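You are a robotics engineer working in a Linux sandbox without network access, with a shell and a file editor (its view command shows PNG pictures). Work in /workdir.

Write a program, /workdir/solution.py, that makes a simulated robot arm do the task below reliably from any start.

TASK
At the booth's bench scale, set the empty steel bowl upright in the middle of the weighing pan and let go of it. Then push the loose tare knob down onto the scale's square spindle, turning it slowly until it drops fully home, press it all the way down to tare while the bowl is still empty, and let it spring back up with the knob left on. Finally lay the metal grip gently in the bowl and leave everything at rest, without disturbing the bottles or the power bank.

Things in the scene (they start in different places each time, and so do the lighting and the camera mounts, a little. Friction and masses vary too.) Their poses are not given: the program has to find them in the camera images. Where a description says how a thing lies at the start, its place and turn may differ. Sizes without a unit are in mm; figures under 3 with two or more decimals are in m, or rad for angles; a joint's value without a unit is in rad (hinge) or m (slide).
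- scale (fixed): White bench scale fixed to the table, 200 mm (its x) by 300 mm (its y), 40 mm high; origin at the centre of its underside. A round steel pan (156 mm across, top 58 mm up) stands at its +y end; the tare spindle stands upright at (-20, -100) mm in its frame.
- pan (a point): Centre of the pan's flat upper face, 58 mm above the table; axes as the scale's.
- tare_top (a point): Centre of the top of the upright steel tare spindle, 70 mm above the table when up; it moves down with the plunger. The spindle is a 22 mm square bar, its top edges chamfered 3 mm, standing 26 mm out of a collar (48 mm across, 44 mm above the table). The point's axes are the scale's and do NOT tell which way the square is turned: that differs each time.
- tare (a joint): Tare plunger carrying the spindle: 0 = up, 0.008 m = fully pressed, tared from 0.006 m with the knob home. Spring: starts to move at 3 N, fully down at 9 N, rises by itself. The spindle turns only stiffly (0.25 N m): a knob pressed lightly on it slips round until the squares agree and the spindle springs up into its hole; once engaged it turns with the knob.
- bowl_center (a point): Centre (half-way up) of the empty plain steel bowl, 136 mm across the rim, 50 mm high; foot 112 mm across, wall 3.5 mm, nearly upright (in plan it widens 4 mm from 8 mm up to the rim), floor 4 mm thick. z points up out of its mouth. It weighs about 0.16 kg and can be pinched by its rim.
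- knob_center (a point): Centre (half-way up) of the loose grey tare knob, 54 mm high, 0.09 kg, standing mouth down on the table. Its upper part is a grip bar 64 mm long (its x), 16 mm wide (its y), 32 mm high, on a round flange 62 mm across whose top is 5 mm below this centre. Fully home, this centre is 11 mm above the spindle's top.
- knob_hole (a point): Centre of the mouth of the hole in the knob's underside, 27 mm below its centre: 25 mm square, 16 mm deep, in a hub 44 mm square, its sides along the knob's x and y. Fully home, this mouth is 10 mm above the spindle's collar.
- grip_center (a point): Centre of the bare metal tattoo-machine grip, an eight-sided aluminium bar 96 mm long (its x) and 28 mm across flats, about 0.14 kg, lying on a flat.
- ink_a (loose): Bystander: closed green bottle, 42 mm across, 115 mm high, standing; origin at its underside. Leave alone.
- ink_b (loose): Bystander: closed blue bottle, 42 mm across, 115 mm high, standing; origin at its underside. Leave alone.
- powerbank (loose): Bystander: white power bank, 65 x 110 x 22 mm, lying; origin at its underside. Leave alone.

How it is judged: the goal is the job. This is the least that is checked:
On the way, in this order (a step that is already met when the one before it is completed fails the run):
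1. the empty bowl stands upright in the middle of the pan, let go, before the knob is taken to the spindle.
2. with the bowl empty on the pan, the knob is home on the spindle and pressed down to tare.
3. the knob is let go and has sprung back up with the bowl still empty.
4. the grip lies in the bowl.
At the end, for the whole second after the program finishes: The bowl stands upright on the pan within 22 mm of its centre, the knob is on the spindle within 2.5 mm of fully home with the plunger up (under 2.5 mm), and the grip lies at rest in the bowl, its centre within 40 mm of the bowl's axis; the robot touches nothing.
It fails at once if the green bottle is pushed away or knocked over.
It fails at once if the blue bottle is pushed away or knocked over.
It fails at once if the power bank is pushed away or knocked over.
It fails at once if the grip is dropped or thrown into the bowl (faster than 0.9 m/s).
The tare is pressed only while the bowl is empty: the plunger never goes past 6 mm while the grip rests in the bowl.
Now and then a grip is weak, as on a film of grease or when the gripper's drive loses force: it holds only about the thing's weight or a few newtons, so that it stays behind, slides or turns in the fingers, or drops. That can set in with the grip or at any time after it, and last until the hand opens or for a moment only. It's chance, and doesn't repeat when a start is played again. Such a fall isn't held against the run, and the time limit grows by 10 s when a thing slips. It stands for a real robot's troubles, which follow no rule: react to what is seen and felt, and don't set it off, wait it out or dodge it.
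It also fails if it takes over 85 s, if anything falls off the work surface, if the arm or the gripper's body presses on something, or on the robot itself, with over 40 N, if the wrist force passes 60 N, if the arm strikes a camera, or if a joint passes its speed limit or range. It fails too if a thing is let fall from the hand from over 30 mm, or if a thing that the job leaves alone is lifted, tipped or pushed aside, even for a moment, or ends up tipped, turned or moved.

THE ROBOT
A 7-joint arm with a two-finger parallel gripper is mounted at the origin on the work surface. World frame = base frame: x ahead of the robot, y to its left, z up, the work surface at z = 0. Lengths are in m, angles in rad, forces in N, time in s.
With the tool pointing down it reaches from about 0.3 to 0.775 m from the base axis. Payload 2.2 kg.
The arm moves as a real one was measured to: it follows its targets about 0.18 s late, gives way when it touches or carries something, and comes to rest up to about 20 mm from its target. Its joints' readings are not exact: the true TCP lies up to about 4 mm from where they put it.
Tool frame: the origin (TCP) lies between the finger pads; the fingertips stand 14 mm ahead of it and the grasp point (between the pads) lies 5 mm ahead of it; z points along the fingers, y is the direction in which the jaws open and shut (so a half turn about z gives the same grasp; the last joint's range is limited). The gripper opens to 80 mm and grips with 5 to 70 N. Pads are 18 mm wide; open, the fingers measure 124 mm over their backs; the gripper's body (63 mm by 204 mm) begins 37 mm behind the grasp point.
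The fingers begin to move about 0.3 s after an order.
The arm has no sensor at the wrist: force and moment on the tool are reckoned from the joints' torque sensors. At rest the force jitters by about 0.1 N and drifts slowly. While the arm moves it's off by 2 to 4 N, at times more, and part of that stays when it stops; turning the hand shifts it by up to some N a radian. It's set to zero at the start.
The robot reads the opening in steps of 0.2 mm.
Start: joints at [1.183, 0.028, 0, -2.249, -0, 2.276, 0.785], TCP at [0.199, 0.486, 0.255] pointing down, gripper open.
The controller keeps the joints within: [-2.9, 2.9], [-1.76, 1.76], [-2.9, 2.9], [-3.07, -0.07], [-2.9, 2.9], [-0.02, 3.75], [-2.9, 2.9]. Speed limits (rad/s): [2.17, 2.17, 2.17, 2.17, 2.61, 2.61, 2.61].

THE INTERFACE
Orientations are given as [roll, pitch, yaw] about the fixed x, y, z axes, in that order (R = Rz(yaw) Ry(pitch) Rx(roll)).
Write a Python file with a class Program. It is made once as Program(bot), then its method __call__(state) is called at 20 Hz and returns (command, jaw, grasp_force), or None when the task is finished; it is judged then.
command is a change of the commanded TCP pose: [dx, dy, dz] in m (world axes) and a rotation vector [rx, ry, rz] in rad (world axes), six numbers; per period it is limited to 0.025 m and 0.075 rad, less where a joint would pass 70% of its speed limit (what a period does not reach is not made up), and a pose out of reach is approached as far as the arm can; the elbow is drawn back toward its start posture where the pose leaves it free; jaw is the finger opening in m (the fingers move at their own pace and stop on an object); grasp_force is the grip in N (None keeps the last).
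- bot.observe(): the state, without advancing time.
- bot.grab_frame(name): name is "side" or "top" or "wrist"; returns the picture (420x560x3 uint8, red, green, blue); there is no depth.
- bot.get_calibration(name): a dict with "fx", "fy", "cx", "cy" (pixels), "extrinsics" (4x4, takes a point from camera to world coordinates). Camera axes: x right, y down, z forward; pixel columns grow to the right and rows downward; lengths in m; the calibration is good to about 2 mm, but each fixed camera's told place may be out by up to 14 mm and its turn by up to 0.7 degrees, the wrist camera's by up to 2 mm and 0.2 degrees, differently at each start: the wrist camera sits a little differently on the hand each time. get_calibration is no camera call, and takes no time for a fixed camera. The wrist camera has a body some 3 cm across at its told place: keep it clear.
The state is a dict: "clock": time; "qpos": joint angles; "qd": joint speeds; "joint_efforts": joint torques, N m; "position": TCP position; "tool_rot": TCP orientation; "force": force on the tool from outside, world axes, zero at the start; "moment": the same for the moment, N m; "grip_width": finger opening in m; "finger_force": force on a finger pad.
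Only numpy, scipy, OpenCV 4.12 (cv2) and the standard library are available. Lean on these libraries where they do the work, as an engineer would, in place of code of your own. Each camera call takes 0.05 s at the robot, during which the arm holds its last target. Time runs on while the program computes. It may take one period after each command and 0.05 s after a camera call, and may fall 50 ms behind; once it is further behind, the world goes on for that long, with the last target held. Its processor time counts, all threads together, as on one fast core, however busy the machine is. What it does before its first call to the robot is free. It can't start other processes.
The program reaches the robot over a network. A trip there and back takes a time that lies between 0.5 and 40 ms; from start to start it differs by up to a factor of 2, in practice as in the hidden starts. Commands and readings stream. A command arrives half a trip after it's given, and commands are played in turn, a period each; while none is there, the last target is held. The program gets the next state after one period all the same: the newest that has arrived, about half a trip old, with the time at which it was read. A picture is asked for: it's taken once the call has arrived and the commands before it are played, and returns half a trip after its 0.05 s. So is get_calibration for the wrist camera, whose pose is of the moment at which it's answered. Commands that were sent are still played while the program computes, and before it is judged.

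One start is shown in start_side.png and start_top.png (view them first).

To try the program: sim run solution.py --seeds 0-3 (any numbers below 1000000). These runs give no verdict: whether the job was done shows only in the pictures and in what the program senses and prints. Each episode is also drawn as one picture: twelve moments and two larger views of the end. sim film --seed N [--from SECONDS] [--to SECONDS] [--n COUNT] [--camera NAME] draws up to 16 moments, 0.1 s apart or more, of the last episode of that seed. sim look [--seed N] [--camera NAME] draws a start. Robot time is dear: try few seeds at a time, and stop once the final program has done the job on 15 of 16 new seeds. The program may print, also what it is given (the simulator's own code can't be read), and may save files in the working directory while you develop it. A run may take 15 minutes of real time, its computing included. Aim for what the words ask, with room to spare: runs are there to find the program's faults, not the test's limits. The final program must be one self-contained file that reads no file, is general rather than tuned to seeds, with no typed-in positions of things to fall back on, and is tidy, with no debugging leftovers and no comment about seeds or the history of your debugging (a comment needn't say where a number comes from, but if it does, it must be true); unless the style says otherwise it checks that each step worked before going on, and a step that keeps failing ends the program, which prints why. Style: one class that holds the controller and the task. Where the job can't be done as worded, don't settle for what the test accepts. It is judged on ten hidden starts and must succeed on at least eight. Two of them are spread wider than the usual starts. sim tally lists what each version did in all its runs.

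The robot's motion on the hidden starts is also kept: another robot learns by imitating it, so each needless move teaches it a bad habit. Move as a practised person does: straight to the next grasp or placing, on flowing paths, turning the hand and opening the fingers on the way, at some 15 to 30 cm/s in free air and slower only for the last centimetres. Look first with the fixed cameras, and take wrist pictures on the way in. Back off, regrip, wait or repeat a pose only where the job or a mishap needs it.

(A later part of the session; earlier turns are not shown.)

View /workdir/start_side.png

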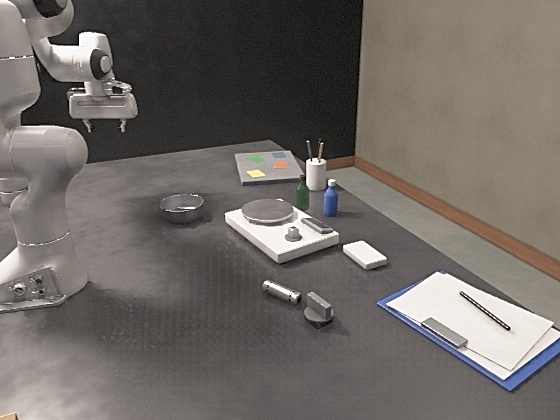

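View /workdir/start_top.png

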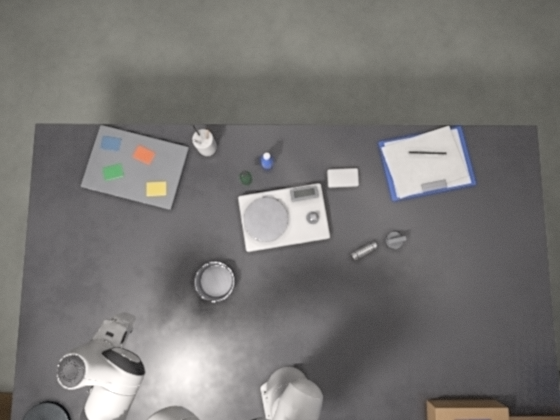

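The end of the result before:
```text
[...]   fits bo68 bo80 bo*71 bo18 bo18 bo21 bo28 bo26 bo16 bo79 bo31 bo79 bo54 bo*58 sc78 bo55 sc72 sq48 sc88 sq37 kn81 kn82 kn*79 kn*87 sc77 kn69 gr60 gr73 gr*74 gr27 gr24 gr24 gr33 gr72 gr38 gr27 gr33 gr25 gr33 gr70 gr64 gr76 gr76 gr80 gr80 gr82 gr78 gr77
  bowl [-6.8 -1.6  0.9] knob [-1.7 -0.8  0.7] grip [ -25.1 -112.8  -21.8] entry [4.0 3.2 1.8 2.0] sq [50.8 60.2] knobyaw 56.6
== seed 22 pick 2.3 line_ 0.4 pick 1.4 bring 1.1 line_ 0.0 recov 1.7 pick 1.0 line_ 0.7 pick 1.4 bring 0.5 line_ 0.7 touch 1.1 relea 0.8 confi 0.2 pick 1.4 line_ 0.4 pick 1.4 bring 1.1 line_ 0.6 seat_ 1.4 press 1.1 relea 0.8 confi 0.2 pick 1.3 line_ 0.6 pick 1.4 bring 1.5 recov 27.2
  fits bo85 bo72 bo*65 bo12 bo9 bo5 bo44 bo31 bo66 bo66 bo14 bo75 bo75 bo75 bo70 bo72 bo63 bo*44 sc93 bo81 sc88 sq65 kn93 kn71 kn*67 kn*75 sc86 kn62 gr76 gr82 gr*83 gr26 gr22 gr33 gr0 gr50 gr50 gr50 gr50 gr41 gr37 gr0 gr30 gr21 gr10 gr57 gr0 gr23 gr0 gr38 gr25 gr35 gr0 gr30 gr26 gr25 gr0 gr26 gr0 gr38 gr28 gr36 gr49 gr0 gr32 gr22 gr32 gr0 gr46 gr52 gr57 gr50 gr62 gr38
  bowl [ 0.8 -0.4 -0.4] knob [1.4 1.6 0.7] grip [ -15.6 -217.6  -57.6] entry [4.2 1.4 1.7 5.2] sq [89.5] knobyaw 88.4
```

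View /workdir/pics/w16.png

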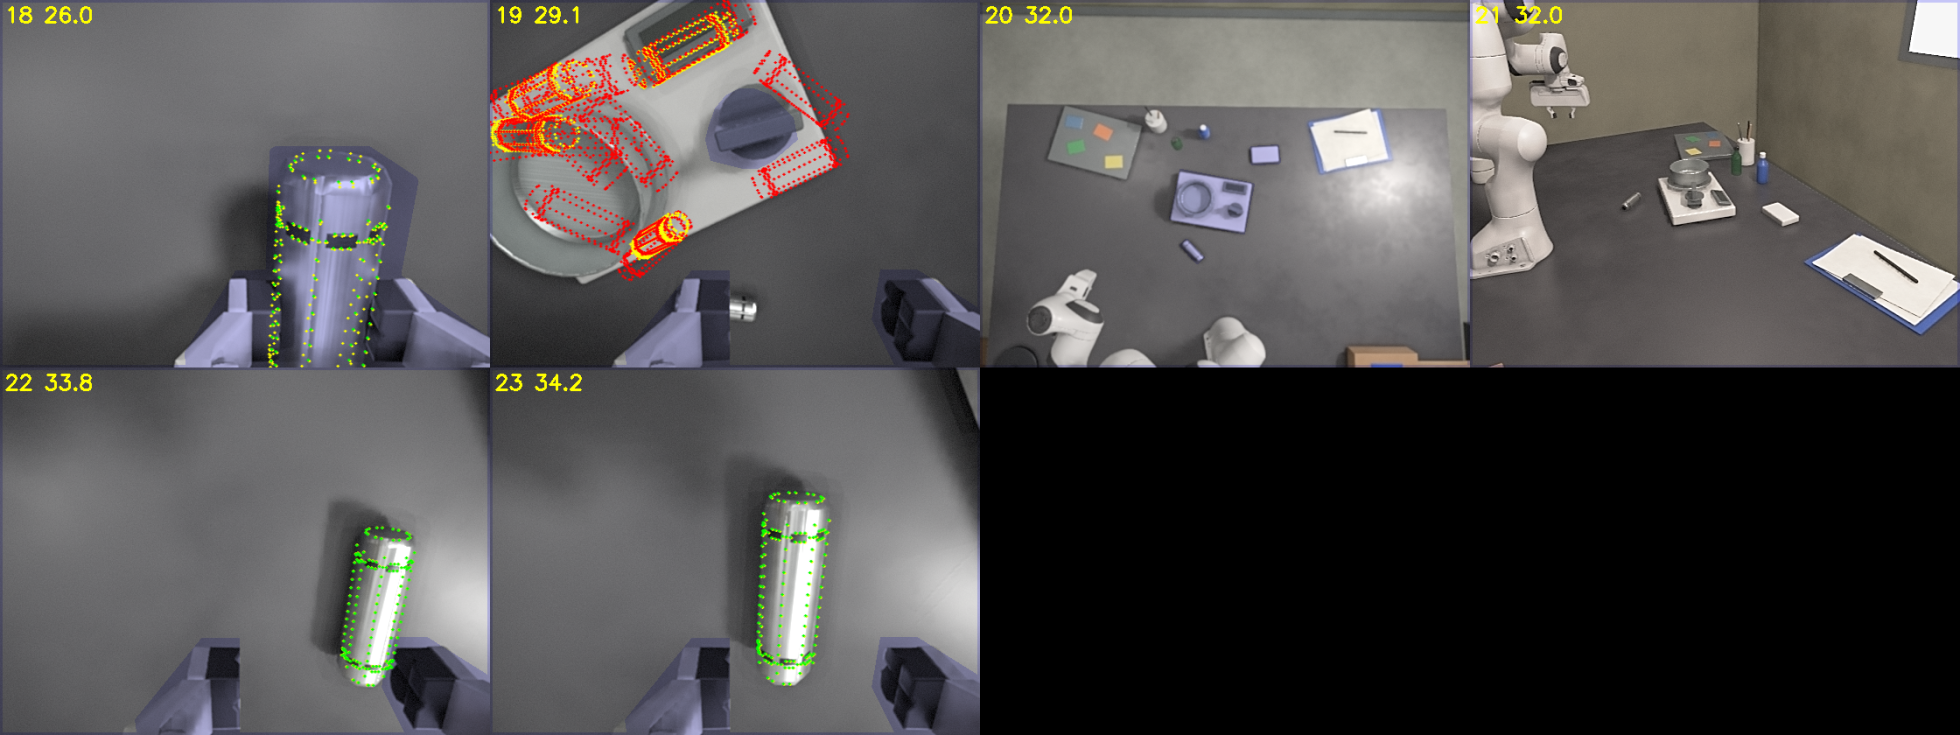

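```bash
cd /workdir && python3 show.py 19 p 27 38 >/dev/null; cp pics/w.png pics/w16.png; python3 show.py 22 p 4 37 > /dev/null
```

View /workdir/pics/w16.png

View /workdir/pics/w.png

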